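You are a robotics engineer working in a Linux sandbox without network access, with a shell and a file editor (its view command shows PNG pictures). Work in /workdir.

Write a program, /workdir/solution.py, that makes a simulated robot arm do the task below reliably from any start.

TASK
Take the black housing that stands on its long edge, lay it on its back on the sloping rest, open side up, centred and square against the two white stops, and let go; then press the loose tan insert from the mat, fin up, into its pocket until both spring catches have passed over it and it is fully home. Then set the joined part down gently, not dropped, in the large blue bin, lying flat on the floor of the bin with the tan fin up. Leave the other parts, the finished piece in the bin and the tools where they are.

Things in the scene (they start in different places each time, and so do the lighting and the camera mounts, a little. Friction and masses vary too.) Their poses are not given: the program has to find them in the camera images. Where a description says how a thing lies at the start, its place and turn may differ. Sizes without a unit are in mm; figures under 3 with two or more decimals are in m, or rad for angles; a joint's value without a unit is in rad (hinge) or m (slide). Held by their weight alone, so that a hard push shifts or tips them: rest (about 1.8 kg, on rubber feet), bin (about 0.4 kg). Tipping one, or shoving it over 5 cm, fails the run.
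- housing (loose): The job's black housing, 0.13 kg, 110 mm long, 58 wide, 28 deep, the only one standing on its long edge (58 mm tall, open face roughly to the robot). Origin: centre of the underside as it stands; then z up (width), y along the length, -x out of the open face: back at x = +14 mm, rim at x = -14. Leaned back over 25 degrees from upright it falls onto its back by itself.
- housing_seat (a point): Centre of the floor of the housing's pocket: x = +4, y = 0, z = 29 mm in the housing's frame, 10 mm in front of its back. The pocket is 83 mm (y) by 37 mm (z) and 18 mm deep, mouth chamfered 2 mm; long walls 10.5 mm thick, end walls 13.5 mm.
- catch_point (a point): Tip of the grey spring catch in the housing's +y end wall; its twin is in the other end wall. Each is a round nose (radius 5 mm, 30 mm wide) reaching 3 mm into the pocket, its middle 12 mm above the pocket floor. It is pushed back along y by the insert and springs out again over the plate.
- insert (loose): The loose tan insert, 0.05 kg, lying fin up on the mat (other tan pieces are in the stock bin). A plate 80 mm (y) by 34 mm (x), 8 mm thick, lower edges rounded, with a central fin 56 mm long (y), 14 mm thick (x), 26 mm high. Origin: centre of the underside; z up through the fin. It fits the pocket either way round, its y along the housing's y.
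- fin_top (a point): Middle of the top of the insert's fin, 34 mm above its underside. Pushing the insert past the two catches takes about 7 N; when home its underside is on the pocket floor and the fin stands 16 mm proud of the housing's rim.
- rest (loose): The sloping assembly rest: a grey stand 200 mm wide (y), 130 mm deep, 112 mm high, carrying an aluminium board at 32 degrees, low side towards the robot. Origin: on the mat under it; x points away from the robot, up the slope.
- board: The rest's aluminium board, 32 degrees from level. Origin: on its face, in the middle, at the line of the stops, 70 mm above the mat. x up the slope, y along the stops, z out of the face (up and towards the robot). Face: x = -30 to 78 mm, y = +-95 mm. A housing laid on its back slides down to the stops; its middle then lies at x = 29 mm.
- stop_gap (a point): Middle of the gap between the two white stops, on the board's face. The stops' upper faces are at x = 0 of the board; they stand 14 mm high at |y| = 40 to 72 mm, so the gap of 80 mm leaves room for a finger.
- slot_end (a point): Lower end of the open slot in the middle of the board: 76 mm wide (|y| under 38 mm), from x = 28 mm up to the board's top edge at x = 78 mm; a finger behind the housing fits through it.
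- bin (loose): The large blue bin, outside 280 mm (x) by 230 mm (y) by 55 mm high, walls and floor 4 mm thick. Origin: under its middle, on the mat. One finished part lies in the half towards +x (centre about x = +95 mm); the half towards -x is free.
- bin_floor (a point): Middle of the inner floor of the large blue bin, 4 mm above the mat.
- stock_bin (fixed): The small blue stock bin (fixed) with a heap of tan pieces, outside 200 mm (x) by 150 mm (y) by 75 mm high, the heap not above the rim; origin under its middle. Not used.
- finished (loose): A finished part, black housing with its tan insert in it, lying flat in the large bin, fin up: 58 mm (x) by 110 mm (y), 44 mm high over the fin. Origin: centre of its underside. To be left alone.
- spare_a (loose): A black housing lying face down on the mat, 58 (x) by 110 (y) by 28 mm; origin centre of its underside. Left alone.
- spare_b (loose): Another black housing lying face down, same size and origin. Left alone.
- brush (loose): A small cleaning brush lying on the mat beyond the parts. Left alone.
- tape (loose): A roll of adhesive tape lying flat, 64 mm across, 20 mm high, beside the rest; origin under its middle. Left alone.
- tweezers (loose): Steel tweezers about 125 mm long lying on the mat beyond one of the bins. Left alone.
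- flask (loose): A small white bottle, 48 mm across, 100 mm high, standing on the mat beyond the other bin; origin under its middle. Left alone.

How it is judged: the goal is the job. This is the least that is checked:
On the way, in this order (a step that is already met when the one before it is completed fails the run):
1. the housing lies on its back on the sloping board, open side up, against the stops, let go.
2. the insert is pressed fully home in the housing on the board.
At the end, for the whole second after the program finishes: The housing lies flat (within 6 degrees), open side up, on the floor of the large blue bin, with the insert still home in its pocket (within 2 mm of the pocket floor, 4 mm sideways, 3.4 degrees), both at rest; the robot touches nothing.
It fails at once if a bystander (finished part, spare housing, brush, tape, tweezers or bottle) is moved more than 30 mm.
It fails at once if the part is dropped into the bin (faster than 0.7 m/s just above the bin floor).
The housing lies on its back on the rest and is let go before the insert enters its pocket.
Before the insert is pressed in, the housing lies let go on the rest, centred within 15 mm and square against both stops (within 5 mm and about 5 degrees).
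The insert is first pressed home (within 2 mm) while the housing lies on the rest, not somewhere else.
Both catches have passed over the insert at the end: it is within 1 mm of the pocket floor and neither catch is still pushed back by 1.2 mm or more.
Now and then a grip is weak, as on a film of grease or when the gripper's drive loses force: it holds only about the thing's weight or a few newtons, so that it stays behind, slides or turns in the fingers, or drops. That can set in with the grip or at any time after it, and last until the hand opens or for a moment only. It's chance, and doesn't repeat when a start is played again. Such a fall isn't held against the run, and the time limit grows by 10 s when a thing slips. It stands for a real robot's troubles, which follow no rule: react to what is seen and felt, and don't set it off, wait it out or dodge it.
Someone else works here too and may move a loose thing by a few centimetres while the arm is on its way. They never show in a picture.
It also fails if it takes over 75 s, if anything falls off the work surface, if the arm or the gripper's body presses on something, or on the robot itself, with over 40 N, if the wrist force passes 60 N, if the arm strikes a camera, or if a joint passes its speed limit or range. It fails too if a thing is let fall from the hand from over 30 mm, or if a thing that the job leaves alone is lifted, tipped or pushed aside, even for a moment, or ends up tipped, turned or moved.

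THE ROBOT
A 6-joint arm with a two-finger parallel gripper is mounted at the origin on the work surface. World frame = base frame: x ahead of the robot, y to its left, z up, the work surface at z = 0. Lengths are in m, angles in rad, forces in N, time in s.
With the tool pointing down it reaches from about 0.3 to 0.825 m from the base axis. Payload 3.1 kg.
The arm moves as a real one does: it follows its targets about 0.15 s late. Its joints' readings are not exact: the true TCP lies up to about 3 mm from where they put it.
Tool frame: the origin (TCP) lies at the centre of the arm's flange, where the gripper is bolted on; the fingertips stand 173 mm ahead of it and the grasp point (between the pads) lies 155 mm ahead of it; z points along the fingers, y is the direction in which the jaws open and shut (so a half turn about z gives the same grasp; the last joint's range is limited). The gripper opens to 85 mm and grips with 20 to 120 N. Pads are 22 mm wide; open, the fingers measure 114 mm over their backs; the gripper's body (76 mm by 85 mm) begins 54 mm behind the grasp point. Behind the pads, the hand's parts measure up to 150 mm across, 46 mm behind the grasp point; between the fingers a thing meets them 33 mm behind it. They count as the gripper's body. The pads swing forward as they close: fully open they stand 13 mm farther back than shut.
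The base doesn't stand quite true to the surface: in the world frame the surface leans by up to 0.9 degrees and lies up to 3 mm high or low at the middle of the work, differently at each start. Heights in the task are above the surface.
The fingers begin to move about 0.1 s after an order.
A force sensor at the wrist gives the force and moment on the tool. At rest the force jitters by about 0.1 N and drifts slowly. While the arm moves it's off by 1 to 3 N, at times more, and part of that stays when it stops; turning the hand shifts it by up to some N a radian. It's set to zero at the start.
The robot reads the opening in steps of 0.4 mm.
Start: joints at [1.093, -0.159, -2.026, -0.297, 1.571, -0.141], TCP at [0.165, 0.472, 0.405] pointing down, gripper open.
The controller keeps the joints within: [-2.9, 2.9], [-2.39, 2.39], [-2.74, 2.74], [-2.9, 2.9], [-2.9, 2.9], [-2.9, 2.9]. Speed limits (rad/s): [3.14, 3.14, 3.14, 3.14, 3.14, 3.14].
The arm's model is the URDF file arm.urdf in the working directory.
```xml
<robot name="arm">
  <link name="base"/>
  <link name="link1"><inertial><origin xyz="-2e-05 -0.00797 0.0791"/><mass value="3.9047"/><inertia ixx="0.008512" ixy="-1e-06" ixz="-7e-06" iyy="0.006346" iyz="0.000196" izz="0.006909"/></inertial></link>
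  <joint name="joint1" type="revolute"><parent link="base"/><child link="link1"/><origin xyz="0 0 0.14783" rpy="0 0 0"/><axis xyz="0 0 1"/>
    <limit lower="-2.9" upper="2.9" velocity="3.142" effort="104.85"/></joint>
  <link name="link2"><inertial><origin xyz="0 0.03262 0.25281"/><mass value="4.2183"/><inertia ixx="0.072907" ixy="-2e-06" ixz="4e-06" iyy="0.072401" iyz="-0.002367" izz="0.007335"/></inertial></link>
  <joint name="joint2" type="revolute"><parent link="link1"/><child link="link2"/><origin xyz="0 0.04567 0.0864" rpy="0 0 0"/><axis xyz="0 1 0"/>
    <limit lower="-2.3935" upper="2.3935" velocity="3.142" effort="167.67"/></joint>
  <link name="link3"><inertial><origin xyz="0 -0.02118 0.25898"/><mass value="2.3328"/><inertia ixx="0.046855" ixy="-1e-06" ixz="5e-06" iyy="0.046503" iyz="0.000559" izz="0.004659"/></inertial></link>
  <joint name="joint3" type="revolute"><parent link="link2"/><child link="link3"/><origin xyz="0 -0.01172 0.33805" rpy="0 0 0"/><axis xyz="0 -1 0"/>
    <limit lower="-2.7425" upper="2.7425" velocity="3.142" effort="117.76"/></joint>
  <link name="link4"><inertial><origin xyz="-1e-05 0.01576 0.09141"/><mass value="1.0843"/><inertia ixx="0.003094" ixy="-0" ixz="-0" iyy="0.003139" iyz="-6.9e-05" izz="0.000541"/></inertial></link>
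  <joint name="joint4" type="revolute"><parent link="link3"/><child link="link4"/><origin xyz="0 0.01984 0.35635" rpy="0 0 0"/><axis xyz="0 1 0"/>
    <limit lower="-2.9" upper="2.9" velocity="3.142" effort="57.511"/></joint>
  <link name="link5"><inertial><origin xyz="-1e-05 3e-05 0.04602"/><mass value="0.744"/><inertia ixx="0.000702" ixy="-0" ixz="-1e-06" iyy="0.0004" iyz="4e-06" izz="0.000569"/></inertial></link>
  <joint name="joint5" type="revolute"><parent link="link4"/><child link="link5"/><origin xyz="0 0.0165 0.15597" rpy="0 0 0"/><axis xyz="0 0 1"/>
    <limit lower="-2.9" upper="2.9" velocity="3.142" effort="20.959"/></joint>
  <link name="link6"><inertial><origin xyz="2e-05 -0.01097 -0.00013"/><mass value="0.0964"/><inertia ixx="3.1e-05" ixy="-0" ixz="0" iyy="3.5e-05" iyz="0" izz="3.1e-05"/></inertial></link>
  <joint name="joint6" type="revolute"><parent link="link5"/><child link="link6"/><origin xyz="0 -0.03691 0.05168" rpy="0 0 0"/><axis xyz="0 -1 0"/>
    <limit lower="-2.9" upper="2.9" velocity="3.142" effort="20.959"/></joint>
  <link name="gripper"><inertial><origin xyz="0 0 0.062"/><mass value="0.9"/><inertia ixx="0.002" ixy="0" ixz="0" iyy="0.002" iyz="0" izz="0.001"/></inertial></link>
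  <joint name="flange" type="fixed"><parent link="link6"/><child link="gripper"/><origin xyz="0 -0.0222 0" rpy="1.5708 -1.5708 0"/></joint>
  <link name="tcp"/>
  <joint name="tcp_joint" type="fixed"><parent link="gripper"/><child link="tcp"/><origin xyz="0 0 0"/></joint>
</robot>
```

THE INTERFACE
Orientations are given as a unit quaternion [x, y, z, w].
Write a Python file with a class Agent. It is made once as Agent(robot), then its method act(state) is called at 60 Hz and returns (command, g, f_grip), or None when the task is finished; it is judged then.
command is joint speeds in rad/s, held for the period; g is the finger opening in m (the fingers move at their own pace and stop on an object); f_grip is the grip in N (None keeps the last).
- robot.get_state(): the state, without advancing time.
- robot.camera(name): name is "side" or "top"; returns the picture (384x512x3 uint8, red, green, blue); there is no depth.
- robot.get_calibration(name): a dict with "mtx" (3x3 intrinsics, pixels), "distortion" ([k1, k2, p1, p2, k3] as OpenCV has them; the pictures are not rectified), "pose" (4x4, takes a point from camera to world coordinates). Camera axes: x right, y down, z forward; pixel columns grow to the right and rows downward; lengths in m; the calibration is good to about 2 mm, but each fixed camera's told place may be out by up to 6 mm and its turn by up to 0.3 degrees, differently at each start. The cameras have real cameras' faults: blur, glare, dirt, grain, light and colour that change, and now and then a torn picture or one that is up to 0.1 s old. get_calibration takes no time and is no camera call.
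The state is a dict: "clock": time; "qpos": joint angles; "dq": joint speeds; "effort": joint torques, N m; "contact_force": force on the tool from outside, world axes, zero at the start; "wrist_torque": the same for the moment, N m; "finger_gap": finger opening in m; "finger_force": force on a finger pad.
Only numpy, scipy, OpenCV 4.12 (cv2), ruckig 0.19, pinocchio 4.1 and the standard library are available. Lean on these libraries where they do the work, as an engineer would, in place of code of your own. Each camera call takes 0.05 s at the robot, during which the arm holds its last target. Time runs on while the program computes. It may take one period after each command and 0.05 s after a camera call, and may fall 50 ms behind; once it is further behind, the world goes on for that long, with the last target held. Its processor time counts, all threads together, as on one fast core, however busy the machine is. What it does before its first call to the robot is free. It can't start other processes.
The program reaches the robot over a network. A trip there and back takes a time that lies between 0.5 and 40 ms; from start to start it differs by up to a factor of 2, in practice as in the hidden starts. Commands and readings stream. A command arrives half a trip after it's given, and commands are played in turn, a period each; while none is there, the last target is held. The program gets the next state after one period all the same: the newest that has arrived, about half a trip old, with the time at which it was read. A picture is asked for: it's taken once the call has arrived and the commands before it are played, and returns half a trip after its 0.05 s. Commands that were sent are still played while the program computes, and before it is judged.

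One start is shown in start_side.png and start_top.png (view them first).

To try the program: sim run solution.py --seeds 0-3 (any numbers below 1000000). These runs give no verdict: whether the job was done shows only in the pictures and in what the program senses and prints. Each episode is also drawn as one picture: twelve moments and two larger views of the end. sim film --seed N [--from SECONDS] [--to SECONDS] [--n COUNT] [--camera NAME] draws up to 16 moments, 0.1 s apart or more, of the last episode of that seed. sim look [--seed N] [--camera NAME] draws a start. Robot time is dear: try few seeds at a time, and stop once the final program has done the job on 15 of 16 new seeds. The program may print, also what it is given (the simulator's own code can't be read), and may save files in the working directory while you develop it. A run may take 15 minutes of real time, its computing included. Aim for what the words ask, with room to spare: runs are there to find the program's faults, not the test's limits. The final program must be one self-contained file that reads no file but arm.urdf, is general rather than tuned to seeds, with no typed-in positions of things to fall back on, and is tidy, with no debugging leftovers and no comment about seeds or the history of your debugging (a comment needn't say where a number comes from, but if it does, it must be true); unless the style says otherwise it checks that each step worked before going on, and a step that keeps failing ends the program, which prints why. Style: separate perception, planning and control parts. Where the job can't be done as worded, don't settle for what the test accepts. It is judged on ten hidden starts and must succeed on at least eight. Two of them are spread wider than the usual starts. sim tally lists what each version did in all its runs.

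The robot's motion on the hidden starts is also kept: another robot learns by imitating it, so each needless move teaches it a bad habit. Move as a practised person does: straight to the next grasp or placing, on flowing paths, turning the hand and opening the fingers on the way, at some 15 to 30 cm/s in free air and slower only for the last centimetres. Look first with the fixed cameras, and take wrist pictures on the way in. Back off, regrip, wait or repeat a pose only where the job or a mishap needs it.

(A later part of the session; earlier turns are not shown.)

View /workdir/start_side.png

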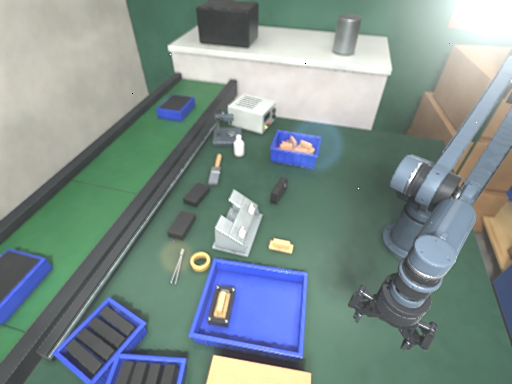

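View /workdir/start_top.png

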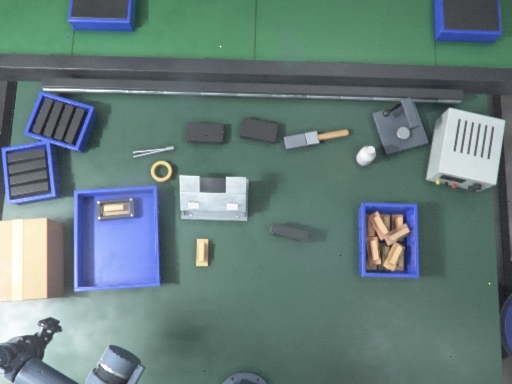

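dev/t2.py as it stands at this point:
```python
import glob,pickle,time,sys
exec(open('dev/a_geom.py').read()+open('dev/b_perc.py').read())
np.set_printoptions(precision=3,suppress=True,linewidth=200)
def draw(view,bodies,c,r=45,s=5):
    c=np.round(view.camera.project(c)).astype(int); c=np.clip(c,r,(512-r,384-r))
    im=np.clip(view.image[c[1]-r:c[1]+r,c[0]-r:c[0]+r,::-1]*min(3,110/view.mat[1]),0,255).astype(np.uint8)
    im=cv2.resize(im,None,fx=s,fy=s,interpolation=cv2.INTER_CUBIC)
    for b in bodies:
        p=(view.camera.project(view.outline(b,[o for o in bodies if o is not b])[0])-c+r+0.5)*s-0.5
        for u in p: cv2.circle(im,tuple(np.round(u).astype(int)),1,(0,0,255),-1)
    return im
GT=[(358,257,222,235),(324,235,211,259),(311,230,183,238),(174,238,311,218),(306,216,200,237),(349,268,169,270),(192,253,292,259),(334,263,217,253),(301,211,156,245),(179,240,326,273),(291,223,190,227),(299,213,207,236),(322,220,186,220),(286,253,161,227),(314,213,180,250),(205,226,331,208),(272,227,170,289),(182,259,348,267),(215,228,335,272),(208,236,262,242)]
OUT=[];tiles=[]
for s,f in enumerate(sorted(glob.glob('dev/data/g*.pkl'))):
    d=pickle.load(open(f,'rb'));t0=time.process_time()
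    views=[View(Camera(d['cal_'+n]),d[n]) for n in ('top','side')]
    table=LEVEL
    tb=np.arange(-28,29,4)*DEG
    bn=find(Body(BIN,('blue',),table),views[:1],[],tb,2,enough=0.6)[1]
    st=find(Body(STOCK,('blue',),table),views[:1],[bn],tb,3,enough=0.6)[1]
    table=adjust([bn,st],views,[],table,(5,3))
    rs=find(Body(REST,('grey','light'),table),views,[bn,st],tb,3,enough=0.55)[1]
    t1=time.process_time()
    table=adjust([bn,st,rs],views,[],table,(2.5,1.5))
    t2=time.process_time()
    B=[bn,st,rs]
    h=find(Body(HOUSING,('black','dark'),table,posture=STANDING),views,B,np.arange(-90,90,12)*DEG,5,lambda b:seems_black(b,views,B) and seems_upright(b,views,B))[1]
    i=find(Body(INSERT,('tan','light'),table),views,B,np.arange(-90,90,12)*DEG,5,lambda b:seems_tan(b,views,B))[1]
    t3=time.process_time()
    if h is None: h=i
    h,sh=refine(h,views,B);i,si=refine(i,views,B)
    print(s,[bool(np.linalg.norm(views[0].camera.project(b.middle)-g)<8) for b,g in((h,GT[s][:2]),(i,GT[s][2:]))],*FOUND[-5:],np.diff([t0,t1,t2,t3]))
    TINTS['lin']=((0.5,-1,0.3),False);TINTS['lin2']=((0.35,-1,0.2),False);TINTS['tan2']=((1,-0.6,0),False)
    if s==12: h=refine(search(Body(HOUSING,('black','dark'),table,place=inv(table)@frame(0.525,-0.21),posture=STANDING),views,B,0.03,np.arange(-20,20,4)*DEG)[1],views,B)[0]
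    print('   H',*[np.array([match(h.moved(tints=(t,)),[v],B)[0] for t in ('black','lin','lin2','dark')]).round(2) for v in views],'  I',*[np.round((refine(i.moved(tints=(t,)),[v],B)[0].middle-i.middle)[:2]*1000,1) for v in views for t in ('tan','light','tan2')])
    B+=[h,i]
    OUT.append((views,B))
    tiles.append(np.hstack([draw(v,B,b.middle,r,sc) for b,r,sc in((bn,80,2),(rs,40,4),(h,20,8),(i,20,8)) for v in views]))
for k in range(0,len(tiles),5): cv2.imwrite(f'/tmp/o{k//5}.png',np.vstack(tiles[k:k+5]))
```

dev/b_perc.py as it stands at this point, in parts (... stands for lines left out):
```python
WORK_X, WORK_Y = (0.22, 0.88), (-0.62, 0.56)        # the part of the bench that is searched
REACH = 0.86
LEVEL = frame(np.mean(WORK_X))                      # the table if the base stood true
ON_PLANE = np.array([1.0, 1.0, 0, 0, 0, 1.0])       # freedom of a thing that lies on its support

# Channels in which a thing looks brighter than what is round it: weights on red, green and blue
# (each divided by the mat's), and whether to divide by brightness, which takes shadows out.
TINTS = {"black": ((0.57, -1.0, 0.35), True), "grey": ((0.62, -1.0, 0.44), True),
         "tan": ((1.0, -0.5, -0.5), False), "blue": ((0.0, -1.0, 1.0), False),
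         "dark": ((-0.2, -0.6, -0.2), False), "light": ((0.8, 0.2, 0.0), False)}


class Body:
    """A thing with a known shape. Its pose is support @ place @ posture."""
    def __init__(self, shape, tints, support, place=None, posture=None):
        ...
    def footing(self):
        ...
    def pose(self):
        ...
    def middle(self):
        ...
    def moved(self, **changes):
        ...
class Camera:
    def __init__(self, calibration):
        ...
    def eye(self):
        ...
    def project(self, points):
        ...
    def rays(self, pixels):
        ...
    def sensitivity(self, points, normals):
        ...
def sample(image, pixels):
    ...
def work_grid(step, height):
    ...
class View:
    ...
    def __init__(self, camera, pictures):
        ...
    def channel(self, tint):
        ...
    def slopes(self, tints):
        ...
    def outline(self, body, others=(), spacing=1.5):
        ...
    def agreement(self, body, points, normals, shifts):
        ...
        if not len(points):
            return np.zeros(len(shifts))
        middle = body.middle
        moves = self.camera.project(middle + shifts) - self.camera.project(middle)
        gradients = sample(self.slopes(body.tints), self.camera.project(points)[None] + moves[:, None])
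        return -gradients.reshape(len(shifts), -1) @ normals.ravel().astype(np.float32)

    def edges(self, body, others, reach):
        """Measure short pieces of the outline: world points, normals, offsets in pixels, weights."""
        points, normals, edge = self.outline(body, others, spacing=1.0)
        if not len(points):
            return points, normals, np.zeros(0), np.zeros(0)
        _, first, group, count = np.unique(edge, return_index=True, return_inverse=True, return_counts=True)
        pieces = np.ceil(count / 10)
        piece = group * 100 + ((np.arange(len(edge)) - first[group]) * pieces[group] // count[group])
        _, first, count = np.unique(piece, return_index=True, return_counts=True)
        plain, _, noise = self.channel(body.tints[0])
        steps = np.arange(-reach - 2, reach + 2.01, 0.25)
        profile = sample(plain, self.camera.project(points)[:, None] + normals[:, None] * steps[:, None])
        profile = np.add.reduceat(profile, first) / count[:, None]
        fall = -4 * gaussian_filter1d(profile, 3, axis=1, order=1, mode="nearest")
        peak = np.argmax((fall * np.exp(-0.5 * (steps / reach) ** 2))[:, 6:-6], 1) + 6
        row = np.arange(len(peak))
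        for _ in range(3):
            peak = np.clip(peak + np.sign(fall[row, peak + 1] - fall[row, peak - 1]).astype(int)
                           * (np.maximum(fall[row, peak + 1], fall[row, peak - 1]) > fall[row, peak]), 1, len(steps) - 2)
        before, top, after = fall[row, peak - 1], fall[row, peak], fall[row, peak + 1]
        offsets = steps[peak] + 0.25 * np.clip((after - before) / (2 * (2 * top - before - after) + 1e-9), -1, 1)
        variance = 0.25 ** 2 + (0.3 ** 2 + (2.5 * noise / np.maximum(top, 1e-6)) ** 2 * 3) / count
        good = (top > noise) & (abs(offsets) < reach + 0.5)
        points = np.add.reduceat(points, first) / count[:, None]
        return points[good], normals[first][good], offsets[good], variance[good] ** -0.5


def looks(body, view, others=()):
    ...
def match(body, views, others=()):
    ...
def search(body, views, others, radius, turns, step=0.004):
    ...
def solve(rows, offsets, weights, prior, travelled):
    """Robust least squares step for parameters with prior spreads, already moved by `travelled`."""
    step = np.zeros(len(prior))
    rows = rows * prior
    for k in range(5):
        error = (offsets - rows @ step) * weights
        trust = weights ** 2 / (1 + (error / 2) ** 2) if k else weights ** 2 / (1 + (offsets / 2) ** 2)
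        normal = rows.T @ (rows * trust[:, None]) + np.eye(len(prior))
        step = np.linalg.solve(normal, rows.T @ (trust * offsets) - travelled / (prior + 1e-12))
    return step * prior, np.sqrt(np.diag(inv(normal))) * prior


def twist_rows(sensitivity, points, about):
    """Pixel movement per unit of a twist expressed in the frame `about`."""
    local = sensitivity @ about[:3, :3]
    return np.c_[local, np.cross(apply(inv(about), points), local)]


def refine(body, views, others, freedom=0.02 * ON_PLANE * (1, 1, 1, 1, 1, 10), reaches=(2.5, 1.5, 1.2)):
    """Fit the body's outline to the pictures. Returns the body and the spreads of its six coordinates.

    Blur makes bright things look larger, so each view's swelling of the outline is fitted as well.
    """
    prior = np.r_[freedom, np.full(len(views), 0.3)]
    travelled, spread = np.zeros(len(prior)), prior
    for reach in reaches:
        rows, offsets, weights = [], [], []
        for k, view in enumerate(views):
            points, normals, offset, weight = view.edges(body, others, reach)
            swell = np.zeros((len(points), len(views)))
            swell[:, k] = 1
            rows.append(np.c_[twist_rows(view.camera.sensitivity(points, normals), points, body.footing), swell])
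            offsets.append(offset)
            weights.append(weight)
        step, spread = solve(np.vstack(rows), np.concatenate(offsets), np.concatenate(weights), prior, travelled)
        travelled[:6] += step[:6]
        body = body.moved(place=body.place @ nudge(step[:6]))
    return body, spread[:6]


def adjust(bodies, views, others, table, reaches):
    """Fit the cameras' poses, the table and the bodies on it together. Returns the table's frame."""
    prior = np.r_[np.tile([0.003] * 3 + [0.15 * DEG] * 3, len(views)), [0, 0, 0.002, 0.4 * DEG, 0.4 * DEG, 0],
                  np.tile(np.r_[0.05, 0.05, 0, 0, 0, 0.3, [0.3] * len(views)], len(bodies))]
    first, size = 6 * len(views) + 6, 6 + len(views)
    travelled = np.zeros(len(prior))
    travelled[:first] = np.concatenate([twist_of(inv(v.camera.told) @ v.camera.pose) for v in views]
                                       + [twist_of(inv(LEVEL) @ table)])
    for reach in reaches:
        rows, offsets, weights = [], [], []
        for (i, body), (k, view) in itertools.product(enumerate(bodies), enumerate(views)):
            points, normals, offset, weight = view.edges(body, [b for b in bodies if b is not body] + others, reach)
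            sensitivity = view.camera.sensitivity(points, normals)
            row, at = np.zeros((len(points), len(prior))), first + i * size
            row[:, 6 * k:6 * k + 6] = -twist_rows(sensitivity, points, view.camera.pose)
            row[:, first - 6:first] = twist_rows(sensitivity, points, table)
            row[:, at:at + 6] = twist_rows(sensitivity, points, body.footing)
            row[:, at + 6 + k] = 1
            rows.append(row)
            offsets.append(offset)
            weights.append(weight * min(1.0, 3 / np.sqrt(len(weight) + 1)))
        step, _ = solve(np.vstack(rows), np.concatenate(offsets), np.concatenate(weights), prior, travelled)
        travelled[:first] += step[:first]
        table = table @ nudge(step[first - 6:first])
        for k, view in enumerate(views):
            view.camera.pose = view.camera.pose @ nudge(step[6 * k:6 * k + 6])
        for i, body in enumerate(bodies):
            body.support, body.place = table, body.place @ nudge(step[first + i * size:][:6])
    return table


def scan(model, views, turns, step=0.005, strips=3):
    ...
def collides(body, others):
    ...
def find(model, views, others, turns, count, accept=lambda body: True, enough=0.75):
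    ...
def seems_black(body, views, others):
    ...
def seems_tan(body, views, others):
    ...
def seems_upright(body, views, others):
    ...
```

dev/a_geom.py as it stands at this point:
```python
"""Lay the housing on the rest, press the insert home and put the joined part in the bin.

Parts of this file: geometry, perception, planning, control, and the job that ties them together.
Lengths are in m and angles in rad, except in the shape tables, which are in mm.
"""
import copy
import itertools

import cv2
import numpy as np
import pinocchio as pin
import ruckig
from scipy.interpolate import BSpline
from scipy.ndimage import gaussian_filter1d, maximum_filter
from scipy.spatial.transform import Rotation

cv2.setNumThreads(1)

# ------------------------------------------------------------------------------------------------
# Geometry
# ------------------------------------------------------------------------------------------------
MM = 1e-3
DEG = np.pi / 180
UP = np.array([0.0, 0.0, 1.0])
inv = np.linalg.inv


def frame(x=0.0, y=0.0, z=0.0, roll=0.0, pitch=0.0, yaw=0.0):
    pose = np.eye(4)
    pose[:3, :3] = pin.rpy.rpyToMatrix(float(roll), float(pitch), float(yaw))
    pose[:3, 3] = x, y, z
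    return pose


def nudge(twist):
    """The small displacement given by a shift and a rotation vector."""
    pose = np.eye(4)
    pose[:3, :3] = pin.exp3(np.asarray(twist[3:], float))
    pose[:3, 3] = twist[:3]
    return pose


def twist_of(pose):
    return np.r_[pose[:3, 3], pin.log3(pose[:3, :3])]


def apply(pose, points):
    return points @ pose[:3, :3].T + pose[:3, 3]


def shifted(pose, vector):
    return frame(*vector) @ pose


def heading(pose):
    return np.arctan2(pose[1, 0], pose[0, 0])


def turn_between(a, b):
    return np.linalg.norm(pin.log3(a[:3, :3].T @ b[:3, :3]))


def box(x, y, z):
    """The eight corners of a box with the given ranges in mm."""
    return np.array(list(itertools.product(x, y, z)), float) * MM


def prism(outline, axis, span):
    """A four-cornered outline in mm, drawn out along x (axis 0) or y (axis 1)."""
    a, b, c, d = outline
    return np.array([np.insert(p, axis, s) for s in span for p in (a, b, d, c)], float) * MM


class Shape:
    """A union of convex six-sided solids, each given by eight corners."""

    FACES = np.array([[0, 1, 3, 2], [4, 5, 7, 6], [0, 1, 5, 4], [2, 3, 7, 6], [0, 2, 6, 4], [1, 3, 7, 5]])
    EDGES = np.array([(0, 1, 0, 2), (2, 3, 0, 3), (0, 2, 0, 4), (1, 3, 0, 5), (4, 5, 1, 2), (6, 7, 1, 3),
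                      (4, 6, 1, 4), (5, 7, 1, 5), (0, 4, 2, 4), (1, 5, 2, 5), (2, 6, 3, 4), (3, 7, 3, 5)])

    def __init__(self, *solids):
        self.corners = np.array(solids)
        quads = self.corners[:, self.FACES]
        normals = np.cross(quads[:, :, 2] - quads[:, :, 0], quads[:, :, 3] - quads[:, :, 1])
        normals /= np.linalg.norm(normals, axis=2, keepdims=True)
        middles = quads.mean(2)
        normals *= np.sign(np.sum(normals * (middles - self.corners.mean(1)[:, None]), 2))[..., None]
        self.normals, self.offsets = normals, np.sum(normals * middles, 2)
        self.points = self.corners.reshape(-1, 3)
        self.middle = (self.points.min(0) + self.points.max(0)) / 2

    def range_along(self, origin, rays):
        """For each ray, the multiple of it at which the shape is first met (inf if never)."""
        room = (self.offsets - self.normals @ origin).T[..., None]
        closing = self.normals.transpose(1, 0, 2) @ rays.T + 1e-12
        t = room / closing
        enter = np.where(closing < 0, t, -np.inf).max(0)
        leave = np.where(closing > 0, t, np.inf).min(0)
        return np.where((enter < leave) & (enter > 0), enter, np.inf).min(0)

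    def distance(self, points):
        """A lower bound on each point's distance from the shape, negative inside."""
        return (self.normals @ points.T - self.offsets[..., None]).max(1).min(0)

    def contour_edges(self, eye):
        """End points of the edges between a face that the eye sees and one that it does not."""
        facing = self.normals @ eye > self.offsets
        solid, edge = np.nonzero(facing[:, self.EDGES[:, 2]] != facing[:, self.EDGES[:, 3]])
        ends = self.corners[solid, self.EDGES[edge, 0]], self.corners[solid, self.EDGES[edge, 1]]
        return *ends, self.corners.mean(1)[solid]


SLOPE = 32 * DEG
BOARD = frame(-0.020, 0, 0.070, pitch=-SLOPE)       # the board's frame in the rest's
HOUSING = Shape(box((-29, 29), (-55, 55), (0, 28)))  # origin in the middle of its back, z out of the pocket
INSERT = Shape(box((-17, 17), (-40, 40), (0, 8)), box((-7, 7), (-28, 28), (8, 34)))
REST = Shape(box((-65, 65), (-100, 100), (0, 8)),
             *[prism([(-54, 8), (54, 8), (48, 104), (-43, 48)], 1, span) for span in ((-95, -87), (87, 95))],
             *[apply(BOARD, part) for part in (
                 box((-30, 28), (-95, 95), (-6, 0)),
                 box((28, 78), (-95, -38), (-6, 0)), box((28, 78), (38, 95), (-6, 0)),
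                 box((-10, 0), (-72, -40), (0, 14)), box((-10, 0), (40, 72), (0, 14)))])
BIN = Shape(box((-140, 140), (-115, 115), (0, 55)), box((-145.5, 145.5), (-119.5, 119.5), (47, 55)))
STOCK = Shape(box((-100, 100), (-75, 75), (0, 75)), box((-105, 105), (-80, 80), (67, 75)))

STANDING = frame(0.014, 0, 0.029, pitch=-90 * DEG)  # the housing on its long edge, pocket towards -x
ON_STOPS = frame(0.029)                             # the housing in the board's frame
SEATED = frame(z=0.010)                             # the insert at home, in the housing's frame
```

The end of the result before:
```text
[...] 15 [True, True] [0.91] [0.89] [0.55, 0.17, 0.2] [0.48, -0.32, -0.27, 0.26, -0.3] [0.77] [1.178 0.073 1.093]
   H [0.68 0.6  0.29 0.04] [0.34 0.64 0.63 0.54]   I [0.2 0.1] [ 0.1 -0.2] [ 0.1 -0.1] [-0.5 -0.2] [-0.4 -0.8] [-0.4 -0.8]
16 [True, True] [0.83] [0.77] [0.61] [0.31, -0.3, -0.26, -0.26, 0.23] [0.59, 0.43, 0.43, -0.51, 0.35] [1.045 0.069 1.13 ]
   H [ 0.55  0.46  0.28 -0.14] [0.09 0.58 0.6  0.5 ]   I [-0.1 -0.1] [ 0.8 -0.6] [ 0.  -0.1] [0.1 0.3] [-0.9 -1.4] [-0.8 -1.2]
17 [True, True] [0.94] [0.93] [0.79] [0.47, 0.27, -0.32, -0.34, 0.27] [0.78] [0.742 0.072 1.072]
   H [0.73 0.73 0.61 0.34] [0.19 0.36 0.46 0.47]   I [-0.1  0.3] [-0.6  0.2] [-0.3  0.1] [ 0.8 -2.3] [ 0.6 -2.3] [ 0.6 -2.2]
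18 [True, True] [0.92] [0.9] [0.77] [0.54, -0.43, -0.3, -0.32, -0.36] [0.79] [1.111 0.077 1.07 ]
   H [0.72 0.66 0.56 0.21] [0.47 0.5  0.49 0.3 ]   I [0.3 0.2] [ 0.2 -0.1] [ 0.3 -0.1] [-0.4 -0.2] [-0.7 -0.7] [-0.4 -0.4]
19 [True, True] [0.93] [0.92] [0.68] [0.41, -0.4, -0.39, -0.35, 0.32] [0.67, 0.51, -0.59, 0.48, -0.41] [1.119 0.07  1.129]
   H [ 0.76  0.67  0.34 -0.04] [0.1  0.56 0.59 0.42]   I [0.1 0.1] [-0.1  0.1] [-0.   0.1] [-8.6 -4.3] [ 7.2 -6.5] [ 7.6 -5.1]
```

```bash
cd /workdir; python - <<'E'
s=open('dev/b_perc.py').read()
s=s.replace('''{"black": ((0.57, -1.0, 0.35), True), "grey"''','''{"black": ((0.5, -1.0, 0.3), False), "grey"''')
s=s.replace('''    def edges(self, body, others, reach):''','''    def edges(self, body, others, reach, swell=0.0):''')
s=s.replace("np.exp(-0.5 * (steps / reach) ** 2)","np.exp(-0.5 * ((steps - swell) / reach) ** 2)")
s=s.replace("(abs(offsets) < reach + 0.5)","(abs(offsets - swell) < reach + 0.7)")
s=s.replace("np.full(len(views), 0.3)]","np.full(len(views), 0.6)]")
s=s.replace("reaches=(2.5, 1.5, 1.2)","reaches=(2.5, 2.0, 1.5)")
s=s.replace("view.edges(body, others, reach)\n            swell =","view.edges(body, others, reach, step[6 + k])\n            swell =")
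s=s.replace("    travelled, spread = np.zeros(len(prior)), prior\n","    travelled, step = np.zeros(len(prior)), np.zeros(len(prior))\n")
s=s.replace("[0.3] * len(views)], len(bodies))","[0.5] * len(views)], len(bodies))")
s=s.replace("trust = weights ** 2 / (1 + (error / 2) ** 2) if k else weights ** 2 / (1 + (offsets / 2) ** 2)","trust = weights ** 2 / (1 + (error / 2) ** 2) if k else weights ** 2 / (1 + (offsets / 2.5) ** 2)")
open('dev/b_perc.py','w').write(s)
s=open('dev/t2.py').read()
s=s.replace("('black','dark')","('black','grey')").replace("('black','lin','lin2','dark')","('black',)").replace("('tan','light','tan2')","('tan',)")
open('dev/t2.py','w').write(s)
E
OMP_NUM_THREADS=1 python dev/t2.py
```

```bash
cd /workdir; cat > dev/c_plan.py <<'E'


# ------------------------------------------------------------------------------------------------
# Planning
# ------------------------------------------------------------------------------------------------
PERIOD = 1 / 60
DOWN = frame(roll=np.pi)
TIP = 0.173                                         # flange to the tips of the shut fingers
FULL_OPENING = 0.085
CRUISE = 0.28                                       # speed of the fingertips in free air
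JOINT_CRUISE = 1.6
WRIST_RANGE = 2.75


class Failure(Exception):
    """The job cannot go on."""


def tip_length(opening):
    return TIP - 0.013 * (opening / FULL_OPENING) ** 2.5


def hand_shape(opening):
    """The gripper and the wrist behind it, in the tool frame."""
    gap, tip = opening / MM / 2, tip_length(opening) / MM
    knuckle = 48 + 27 * opening / FULL_OPENING
    solids = [box((-38, 38), (-30, 30), (-90, 101)), box((-26, 26), (-43, 43), (-90, 101))]
    for s in (-1, 1):
        solids.append(prism([(0, 70), (s * knuckle, 75), (s * knuckle, 112), (0, 122)], 0, (-19, 19)))
        solids.append(prism([(s * gap, 110), (s * knuckle, 110), (s * (gap + 14), tip - 36), (s * gap, tip - 36)],
                            0, (-15, 15)))
        solids.append(prism([(s * gap, tip - 36), (s * (gap + 14), tip - 36), (s * (gap + 9), tip), (s * gap, tip)],
                            0, (-11, 11)))
    return Shape(*solids)


class Kinematics:
    LINKS = {2: Shape(box((-55, 55), (-30, 100), (-60, 390))), 3: Shape(box((-45, 45), (-70, 45), (-50, 400))),
             4: Shape(box((-42, 42), (-35, 65), (-45, 250)))}

    def __init__(self):
        self.model = pin.buildModelFromUrdf("arm.urdf")
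        self.data = self.model.createData()
        self.tcp = self.model.getFrameId("tcp")

    def forward(self, q):
        pin.framesForwardKinematics(self.model, self.data, q)
        return self.data.oMf[self.tcp].homogeneous.copy()

    def inverse(self, pose, q):
        """The joint angles next to q that give the pose, or None if it is out of reach."""
        goal = pin.SE3(pose)
        for _ in range(40):
            jacobian = pin.computeFrameJacobian(self.model, self.data, q, self.tcp)
            pin.framesForwardKinematics(self.model, self.data, q)
            error = pin.log6(self.data.oMf[self.tcp].actInv(goal)).vector
            if error @ error < 1e-11:
                inside = np.all(abs(q) < self.model.upperPositionLimit - 0.05)
                return q if inside and q[2] < -0.2 else None
            step = np.linalg.solve(jacobian.T @ jacobian + 1e-6 * np.eye(6), jacobian.T @ error)
            q = q + step * min(1.0, 0.4 / abs(step).max())
        return None

    def solve(self, pose):
        """Elbow-up joint angles for a pose with the tool pointing more or less down."""
        bearing = np.arctan2(pose[1, 3], pose[0, 3])
        return self.inverse(pose, np.array([bearing, 0.3, -1.7, -0.4, np.pi / 2, bearing - to_chart(pose)[5]]))

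    def bodies(self, q, opening):
        """The hand and the links, as things that hide others from the cameras."""
        hand = Body(hand_shape(opening), (), self.forward(q))
        return [hand] + [Body(shape, (), self.data.oMi[k].homogeneous.copy()) for k, shape in self.LINKS.items()]


def to_chart(pose):
    """A tool pose as fingertip position, tilt from pointing down (x, y) and turn, for interpolation."""
    axis = np.cross(UP, -pose[:3, 2])
    tilt = axis * np.arccos(np.clip(-pose[2, 2], -1, 1)) / (np.linalg.norm(axis) + 1e-12)
    tip = apply(pose, TIP * UP)
    bearing = np.arctan2(tip[1], tip[0])
    turn = heading(pin.exp3(-tilt) @ pose[:3, :3])
    return np.r_[tip, tilt[:2], bearing + (turn - bearing + np.pi) % (2 * np.pi) - np.pi]


def from_chart(rows):
    poses = np.tile(np.eye(4), (len(rows), 1, 1))
    tilt, turn = Rotation.from_rotvec(rows[:, 3:] * (1, 1, 0)), Rotation.from_rotvec(rows[:, 3:] * (0, 0, 1))
    poses[:, :3, :3] = (tilt * turn).as_matrix() @ DOWN[:3, :3]
    poses[:, :3, 3] = rows[:, :3] - TIP * poses[:, :3, 2]
    return poses


def clearance(poses, points, obstacles):
    """The least distance from the obstacles of points carried by the tool, at each of the poses."""
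    cloud = (poses[:, :3, :3] @ points.T).transpose(0, 2, 1) + poses[:, None, :3, 3]
    gaps = [body.shape.distance(apply(inv(body.pose), cloud.reshape(-1, 3))) for body in obstacles]
    return np.min(gaps, 0).reshape(len(poses), -1).min(1)


def skin(shape):
    """Corners and edge middles of a shape."""
    edges = shape.corners[:, Shape.EDGES[:, :2]].mean(2)
    return np.r_[shape.points, edges.reshape(-1, 3)]


def curve(waypoints, count=48):
    """Poses along a smooth curve from the first waypoint to the last that rounds off those between."""
    degree = min(3, len(waypoints) - 1)
    knots = np.r_[[0] * degree, np.linspace(0, 1, len(waypoints) - degree + 1), [1] * degree]
    return from_chart(BSpline(knots, np.array(waypoints), degree)(np.linspace(0, 1, count)))


def route(start, leave, goal, arrive, load, obstacles, margin=0.022):
    """Poses from start to goal that set out along `leave` and come in along `-arrive`.

    The arch between is raised until the tool points `load` pass the obstacles by the margin.
    """
    a, b = to_chart(start), to_chart(goal)
    out, back = np.r_[leave, 0, 0, 0], np.r_[arrive, 0, 0, 0]
    first = [a, a + 0.6 * out, a + out] if np.any(leave) else [a]
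    last = [b + back, b + 0.6 * back, b] if np.any(arrive) else [b]
    best = -np.inf, None
    for arch in np.arange(0, 0.17, 0.02):
        middle = [first[-1] + share * (last[0] - first[-1]) for share in (0.15, 0.5, 0.85)]
        for row, share in zip(middle, (0.9, 1.0, 0.9)):
            row[2] += share * arch
        poses = curve(first + middle + last)
        gaps = clearance(poses, load, obstacles)
        tips = poses[:, :3, 3] + TIP * poses[:, :3, 2]
        wanted = np.minimum(margin, np.minimum(gaps[0] - 0.004 + 0.2 * np.linalg.norm(tips - a[:3], axis=1),
                                               gaps[-1] - 0.004 + 0.2 * np.linalg.norm(tips - b[:3], axis=1)))
        spare = np.min(gaps - wanted)
        if spare >= 0:
            return poses
        if spare > best[0] + 0.002:
            best = spare, poses
    return best[1]


class Trajectory:
    """Joint angles along a row of poses, over a progress that is the tips' path length or more."""

    def __init__(self, kinematics, q, poses):
        joints = [q]
        for pose in poses[1:]:
            joints.append(kinematics.inverse(pose, joints[-1]))
            if joints[-1] is None:
                raise Failure("the way there is out of the arm's reach")
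        tips = poses[:, :3, 3] + TIP * poses[:, :3, 2]
        steps = np.linalg.norm(np.diff(tips, axis=0), axis=1)
        turns = abs(np.diff(joints, axis=0)).max(1) * CRUISE / JOINT_CRUISE
        progress = np.r_[0, np.cumsum((steps ** 4 + turns ** 4) ** 0.25 + 1e-7)]
        self.length, self.joints = progress[-1], CubicSpline(progress, joints)


def grasps(body, width, top, depth):
    """The two tool poses that pinch a body across its x, with the tips `depth` below its top."""
    return [body.footing @ frame(z=top - depth + tip_length(width), yaw=yaw) @ DOWN for yaw in (np.pi / 2, -np.pi / 2)]


def leaning(lean):
    """The housing in the board's frame, leaned back from upright with its foot just above the stops."""
    lift = np.pi / 2 - SLOPE - lean
    return frame(0.014 * np.tan(lift) + 0.004) @ frame(pitch=-lift) @ ON_STOPS
E
cat > dev/d_ctrl.py <<'E'


# ------------------------------------------------------------------------------------------------
# Control
# ------------------------------------------------------------------------------------------------
class Arm:
    """Turns motions into one command per period. The motions are generators that yield once a period."""

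    def __init__(self):
        self.kinematics = Kinematics()
        self.state = self.sent = self.target = None
        self.opening, self.grip = FULL_OPENING, 60.0
        self.forces = collections.deque(maxlen=30)

    def sense(self, state):
        self.state = state
        self.forces.append(np.array(state["contact_force"]))
        if self.sent is None:
            self.sent = self.target = np.array(state["qpos"])

    def command(self):
        speed = (self.target - self.sent) / PERIOD
        speed *= min(1.0, 2.4 / (abs(speed).max() + 1e-9))
        self.sent = self.sent + speed * PERIOD
        return speed, self.opening, self.grip

    @property
    def pose(self):
        return self.kinematics.forward(np.array(self.state["qpos"]))

    @property
    def aim(self):
        return self.kinematics.forward(self.target)

    @property
    def gap(self):
        return self.state["finger_gap"]

    def force(self, periods=2):
        return np.mean(list(self.forces)[-periods:], 0)

    def bodies(self):
        return self.kinematics.bodies(np.array(self.state["qpos"]), min(self.gap, FULL_OPENING))

    def wait(self, seconds):
        for _ in range(round(seconds / PERIOD)):
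            yield

    def settle(self):
        for _ in range(30):
            yield
            if abs(np.array(self.state["dq"])).max() < 0.02:
                return

    def follow(self, poses, watch=None, speed=CRUISE):
        """Run along the poses. watch(distance left) may return True to brake; returns whether it arrived."""
        path = Trajectory(self.kinematics, self.target, poses)
        clock, now, then = ruckig.Ruckig(1, PERIOD), ruckig.InputParameter(1), ruckig.OutputParameter(1)
        now.current_position, now.target_position = [0.0], [path.length]
        now.max_velocity, now.max_acceleration, now.max_jerk = [speed], [0.8], [6.0]
        arrived, result = True, ruckig.Result.Working
        while result == ruckig.Result.Working:
            result = clock.update(now, then)
            then.pass_to_input(now)
            progress = min(then.new_position[0], path.length)
            self.target = path.joints(progress)
            yield
            if arrived and watch and watch(path.length - progress):
                arrived = False
                now.control_interface = ruckig.ControlInterface.Velocity
                now.max_acceleration, now.max_jerk = [2.0], [30.0]
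        return arrived

    def steer(self, pose):
        q = self.kinematics.inverse(pose, self.target)
        if q is None:
            raise Failure("the arm is at the end of its reach")
        self.target = q

    def touch(self, direction, travel, threshold, speed=0.02):
        """Creep along a direction until something pushes back. Returns whether it did."""
        start, zero, gone = self.aim, self.force(6), 0.0
        while gone < travel:
            gone += speed * PERIOD
            self.steer(shifted(start, gone * direction))
            yield
            if (zero - self.force()) @ direction > threshold:
                self.steer(shifted(start, (gone - speed * 0.15) * direction))
                return True
        return False

    def pinch(self):
        """Shut the fingers and wait until they have stopped."""
        self.opening, gaps = 0.0, []
        while len(gaps) < 16 or (gaps[-7] - gaps[-1] > 0.0005 and len(gaps) < 120):
            yield
            gaps.append(self.gap)

    def release(self, opening, speed=0.1):
        self.opening = self.gap
        while self.opening < opening:
            self.opening = min(opening, self.opening + speed * PERIOD)
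            yield
        for _ in range(40):
            if self.gap > opening - 0.003:
                return
            yield
E
cat > dev/e_job.py <<'E'


class Agent:
    def __init__(self, robot):
        self.robot, self.arm = robot, Arm()
        self.script = self.job()
    def act(self, state):
        self.arm.sense(state)
        try:
            next(self.script)
        except StopIteration:
            return None
        except Failure as why:
            print("Stopped:", why)
            return None
        return self.arm.command()
    def look(self, n=1):
        return [View(c, [self.robot.camera(name) for _ in range(n)]) for name, c in self.cameras.items()]
    def go(self, leave, goal, arrive, held=None):
        load = skin(hand_shape(min(self.arm.gap, .085)))
        if held: load = np.r_[load, apply(held.place @ held.posture, skin(held.shape))]
        yield from self.arm.follow(route(self.arm.aim, leave, goal, arrive, load, self.B))
    def job(self):
        arm = self.arm
        self.cameras = {n: Camera(self.robot.get_calibration(n)) for n in ("top", "side")}
        views = self.look(3)
        table=LEVEL
        tb=np.arange(-28,29,4)*DEG
        bn=find(Body(BIN,('blue',),table),views[:1],[],tb,2,enough=0.6)[1]
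        st=find(Body(STOCK,('blue',),table),views[:1],[bn],tb,3,enough=0.6)[1]
        table=adjust([bn,st],views,[],table,(5,3))
        rs=find(Body(REST,('grey','light'),table),views,[bn,st],tb,3,enough=0.55)[1]
        table=adjust([bn,st,rs],views,[],table,(2.5,1.5))
        B=self.B=[bn,st,rs]
        h=find(Body(HOUSING,('black','grey'),table,posture=STANDING),views,B,np.arange(-90,90,12)*DEG,5,lambda b:seems_black(b,views,B) and seems_upright(b,views,B))[1]
        i=find(Body(INSERT,('tan','light'),table),views,B,np.arange(-90,90,12)*DEG,5,lambda b:seems_tan(b,views,B))[1]
        h=refine(h,views,B)[0]; i=refine(i,views,B)[0]
        yield
        self.mark('to housing')
        g=grasps(h,0.028,0.058,0.019)[0]
        arm.opening=0.062
        yield from self.go(0*UP,g,0.08*UP)
        yield from arm.settle()
        self.mark('pinch',arm.pose[:3,3]-g[:3,3])
        yield from arm.pinch()
        held=h.moved(support=g,place=inv(g)@h.footing)
        board=rs.pose@BOARD; n=board[:3,2]
        for lean in np.arange(44,20,-2)*DEG:
            goal=board@leaning(lean)@inv(held.place@held.posture)
            q=arm.kinematics.solve(shifted(goal,-0.03*goal[:3,2]))
            if q is not None and q[2]<-0.4: break
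        self.mark('carry',arm.gap,lean/DEG)
        yield from self.go(0.04*UP,shifted(goal,0.02*UP),0.03*UP,held)
        yield from arm.settle()
        views=self.look(2); held=held.moved(support=arm.pose)
        self.keep('inhand',views,held=held,B=B,arm=arm.bodies())
        self.mark('lower')
        ok=yield from arm.touch(-UP,0.035,4)
        self.mark('touch',ok,arm.pose[:3,3]-goal[:3,3])
        yield from arm.release(0.085)
        self.mark('to insert')
        hb=Body(HOUSING,('dark',),board,ON_STOPS)
        gs=[x for x in grasps(i,0.014,0.034,0.012) if arm.kinematics.solve(x) is not None]
        g=min(gs,key=lambda x:abs(to_chart(x)[5]-np.pi/2))
        self.B=B+[hb]
        load=skin(hand_shape(.085))
        def w(left):
            if left<0.2: arm.opening=0.045
        yield from arm.follow(route(arm.aim,-0.03*arm.aim[:3,2],g,0.07*UP,load,self.B),w)
        yield from arm.settle()
        self.mark('pinch',arm.pose[:3,3]-g[:3,3])
        yield from arm.pinch()
        views=self.look(2)
        hb2,sp=refine(search(hb,views,[rs]+arm.bodies(),0.02,np.array([-4,0,4])*DEG,0.002)[1],views,[rs]+arm.bodies())
        self.keep('onboard',views,held=hb2,B=B,arm=arm.bodies())
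        self.mark('on board',twist_of(hb2.place)*1000,sp*1000,match(hb2,views,[rs]+arm.bodies()))
        hb=hb2
        held=i.moved(support=g,place=inv(g)@i.footing)
        goal=hb.pose@SEATED@inv(held.place)
        if goal[:3,1]@board[:3,0]<0: goal=hb.pose@SEATED@frame(yaw=np.pi)@inv(held.place)
        yield from self.go(0.04*UP,shifted(goal,0.034*n),0.03*n,held)
        yield from arm.settle()
        views=self.look(2); held=held.moved(support=arm.pose)
        self.keep('insert',views,held=held,B=self.B[:3]+[hb],arm=arm.bodies())
        h2,sp=refine(held,views,self.B+arm.bodies(),np.array([.005,.005,.005,.02,.005,.005]))
        self.mark('insert in hand',twist_of(inv(held.place)@h2.place)*1000,sp*1000)
        seat=hb.pose@SEATED
        d=seat[:3,3]+0.026*n-h2.pose[:3,3]
        yield from arm.follow(curve([to_chart(arm.aim),to_chart(shifted(arm.aim,d))],8),speed=0.05)
        self.mark('press'); p0=h2.pose[:3,3]-arm.pose[:3,3]*0-held.support[:3,3]
        ok=yield from arm.touch(-n,0.032,16,0.015)
        yield from arm.wait(0.4)
        self.mark('pressed',ok,apply(inv(seat),arm.pose[:3,3]+p0)*1000)
        hh=hb.moved(support=arm.pose,place=inv(goal)@hb.pose,tints=('dark',))
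        goal=bn.pose@frame(-0.05,0,0.004)@inv(hh.place)
        self.B=B
        yield from self.go(0.05*n,shifted(goal,0.015*UP),0.08*UP,hh)
        yield from arm.settle()
        self.keep('bin',self.look(1),held=hh.moved(support=arm.pose),B=B,arm=arm.bodies())
        self.mark('lower')
        ok=yield from arm.touch(-UP,0.03,4)
        self.mark('touch',ok,arm.pose[:3,3]-goal[:3,3])
        yield from arm.release(0.045)
        yield from arm.follow(curve([to_chart(arm.aim),to_chart(shifted(arm.aim,0.08*UP))],8))
        yield from arm.settle()
        self.keep('end',self.look(1),held=hh.moved(support=goal),B=B,arm=arm.bodies())
E
cat > dev/z_log.py <<'E'


import pickle, time, traceback, os
np.set_printoptions(precision=4,suppress=True,linewidth=200)
Base=Agent
def plain(b): return dict(corners=b.shape.corners,tints=b.tints,support=b.support,place=b.place,posture=b.posture)
class Spy:
    def __init__(s,r,log): s.r,s.log=r,log
    def get_state(s): return s.r.get_state()
    def get_calibration(s,n):
        c=s.r.get_calibration(n); s.log['cal_'+n]=c; return c
    def camera(s,n):
        p=s.r.camera(n); s.log['pics'].append((len(s.log['t']),n,p)); return p
class Agent(Base):
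    def __init__(s,robot):
        s.log=dict(t=[],marks=[],keep=[],pics=[])
        super().__init__(Spy(robot,s.log))
    def mark(s,*a):
        s.log['marks'].append((len(s.log['t']),a[0])); print('%.2f'%s.arm.state['clock'],*a)
    def keep(s,name,views,**k):
        s.log['keep'].append(dict(name=name,tick=len(s.log['t']),npic=len(s.log['pics']),poses=[v.camera.pose for v in views],images=[v.image.astype(np.float16) for v in views],**{a:(plain(b) if isinstance(b,Body) else [plain(x) for x in b]) for a,b in k.items()}))
    def act(s,state):
        try: out=super().act(state)
        except Exception: print(traceback.format_exc()); out=None
        s.log['t'].append(dict(state,sent=s.arm.sent,g=s.arm.opening))
        if out is None or state['clock']>73:
            f=f'dev/runs/r{time.time_ns()//10**8%10**7:07d}.pkl'; pickle.dump(s.log,open(f,'wb')); print(f); return None
        return out
E
mkdir -p dev/runs; sed -i 's/^import copy/import collections\nimport copy/; s/import BSpline/import BSpline, CubicSpline/' dev/a_geom.py
cat dev/[a-e]_*.py dev/z_log.py > dev/trial.py; sim run dev/trial.py --seeds 7
```

```text
0 [False, True] [0.93] [0.92] [0.82] [-0.5, 0.44, -0.46, -0.39, -0.53] [0.84] [0.737 0.062 0.686]
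   H [0.46] [0.37]   I [-0.1 -0.1] [0.2 0.3]
1 [True, True] [0.93] [0.92] [0.76] [0.61, 0.45, -0.43, 0.47, 0.54] [0.85] [0.725 0.062 0.802]
   H [0.72] [0.48]   I [ 0.4 -0.7] [-1.   1.5]
2 [True, True] [0.83] [0.8] [0.73] [0.62, -0.44, 0.43, -0.45, -0.41] [0.81] [0.975 0.06  0.832]
   H [0.48] [0.76]   I [-0.4 -0.7] [0.3 1.2]
3 [True, True] [0.94] [0.92] [0.81] [-0.62, -0.52, 0.61, 0.47, -0.36] [0.79] [0.871 0.064 0.774]
   H [0.56] [0.59]   I [-0.1 -0.2] [0.1 0.5]
4 [True, True] [0.94] [0.92] [0.63] [0.6, -0.46, -0.38, -0.28, 0.31] [0.75] [0.942 0.067 0.816]
   H [0.7] [0.41]   I [ 0.3 -0.2] [-0.5  0.6]
5 [True, True] [0.92] [0.88] [0.75] [-0.56, -0.44, 0.6, 0.31, -0.4] [0.82] [1.032 0.072 0.847]
   H [0.55] [0.56]   I [ 2.4 -0.9] [-1.   0.7]
6 [True, True] [0.92] [0.89] [0.77] [0.68, -0.42, -0.52, -0.39, 0.45] [0.81] [1.082 0.069 0.901]
   H [0.67] [0.63]   I [0.3 0.6] [-1.1 -3.4]
7 [True, True] [0.94] [0.93] [0.8] [0.65, -0.49, 0.37, -0.37, -0.43] [0.79] [1.089 0.071 0.961]
   H [0.73] [0.49]   I [-1.1 -0.4] [ 3.3 -2.3]
8 [True, True] [0.81] [0.71] [0.7] [-0.41, 0.43, -0.31, 0.35, 0.3] [0.79] [0.919 0.069 0.893]
   H [0.38] [0.47]   I [-0.4 -0.3] [0.3 0.3]
9 [True, True] [0.68] [0.74] [0.7] [-0.42, 0.37, 0.46, -0.37, 0.27] [0.73, 0.53, 0.53, 0.34, 0.28] [1.073 0.069 0.962]
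   H [0.34] [0.62]   I [0.4 0.4] [-0.5 -0.8]
10 [True, True] [0.91] [0.91] [0.78] [0.65, 0.45, -0.48, 0.39, -0.45] [0.84] [0.833 0.063 0.787]
   H [0.66] [0.56]   I [-1.7 -4.7] [-0.1  1.9]
11 [True, True] [0.91] [0.86] [0.64] [0.52, 0.47, -0.48, -0.34, -0.43] [0.75, -0.59, 0.45, 0.37, -0.26] [1.094 0.068 1.006]
   H [0.62] [0.54]   I [ 0.2 -0.1] [-0.2  0.1]
12 [True, True] [0.86] [0.84] [0.53, 0.18, 0.12] [0.34, 0.35, -0.32, -0.38, -0.25] [0.75] [0.984 0.066 0.984]
   H [0.38] [0.27]   I [-0.2  0.1] [ 0.3 -0.2]
13 [True, True] [0.81] [0.74] [0.67] [0.55, -0.45, 0.29, 0.23, -0.37] [0.77] [0.972 0.058 0.824]
   H [0.41] [0.72]   I [ 0.5 -0.1] [-1.   0.2]
14 [True, True] [0.91] [0.89] [0.64] [-0.55, 0.5, 0.29, 0.32, -0.32] [0.84] [0.962 0.05  0.746]
   H [0.52] [0.43]   I [ 0.2 -0.1] [-0.2  0.2]
15 [True, True] [0.91] [0.9] [0.55, 0.17, 0.2] [0.6, 0.45, 0.39, -0.33, -0.4] [0.77] [0.866 0.045 0.594]
   H [0.61] [0.65]   I [0.2 0.3] [-0.5 -1.1]
16 [True, True] [0.83] [0.77] [0.61] [0.47, -0.38, -0.35, -0.3, -0.29] [0.59, 0.49, 0.43, -0.5, 0.35] [0.969 0.065 0.941]
   H [0.46] [0.59]   I [0.1 0.2] [-0.2 -0.3]
17 [True, True] [0.94] [0.93] [0.79] [0.55, -0.46, -0.42, 0.34, -0.0] [0.78] [1.063 0.065 0.773]
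   H [0.73] [0.37]   I [-0.1  0.3] [ 0.8 -2.4]
18 [True, True] [0.92] [0.9] [0.77] [-0.53, 0.61, 0.47, -0.0, 0.4] [0.79] [0.978 0.062 0.853]
   H [0.66] [0.51]   I [0.3 0.2] [-0.4 -0.5]
19 [True, True] [0.93] [0.92] [0.68] [0.56, 0.45, -0.41, -0.42, -0.31] [0.65, 0.52, -0.59, 0.47, -0.4] [1.089 0.065 0.889]
   H [0.67] [0.54]   I [ 0.1 -0.2] [-5.2  3.7]
```

```text
seed 7: ran (23.51 s, 0.31 s of it while the program computed)
  peaks (forces smoothed over 0.04 s; joint_speed as a share of its limit): {'wrist_N': 20.44, 'joint_speed': 0.48}
  printed:
    0.65 to housing
    4.38 pinch [ 0.0029 -0.0007  0.0077]
    4.83 carry 0.026424 44.0
    6.90 lower
    8.14 touch True [0.0028 0.0015 0.0103]
    8.81 to insert
    11.29 pinch [0.0036 0.001  0.0074]
    11.72 on board [25.3372  6.0425  0.      0.      0.      5.2566] [0.2693 0.3355 0.     0.     0.     8.2592] (np.float32(0.6432472), 124)
    13.81 insert in hand [-1.9909 -3.4392 -2.1923 -9.2204 -0.0887 -0.7719] [ 0.7021  0.5511  1.5774 18.5511  4.9993  4.8404]
    14.47 press
    16.56 pressed True [1.4831 1.1093 3.714 ]
    19.24 lower
    20.67 touch True [ 0.0016  0.0029 -0.0009]
    dev/runs/r2206314.pkl
seed 7 drawn, picture: /workdir/pics/film_21_7.png
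1 run
```

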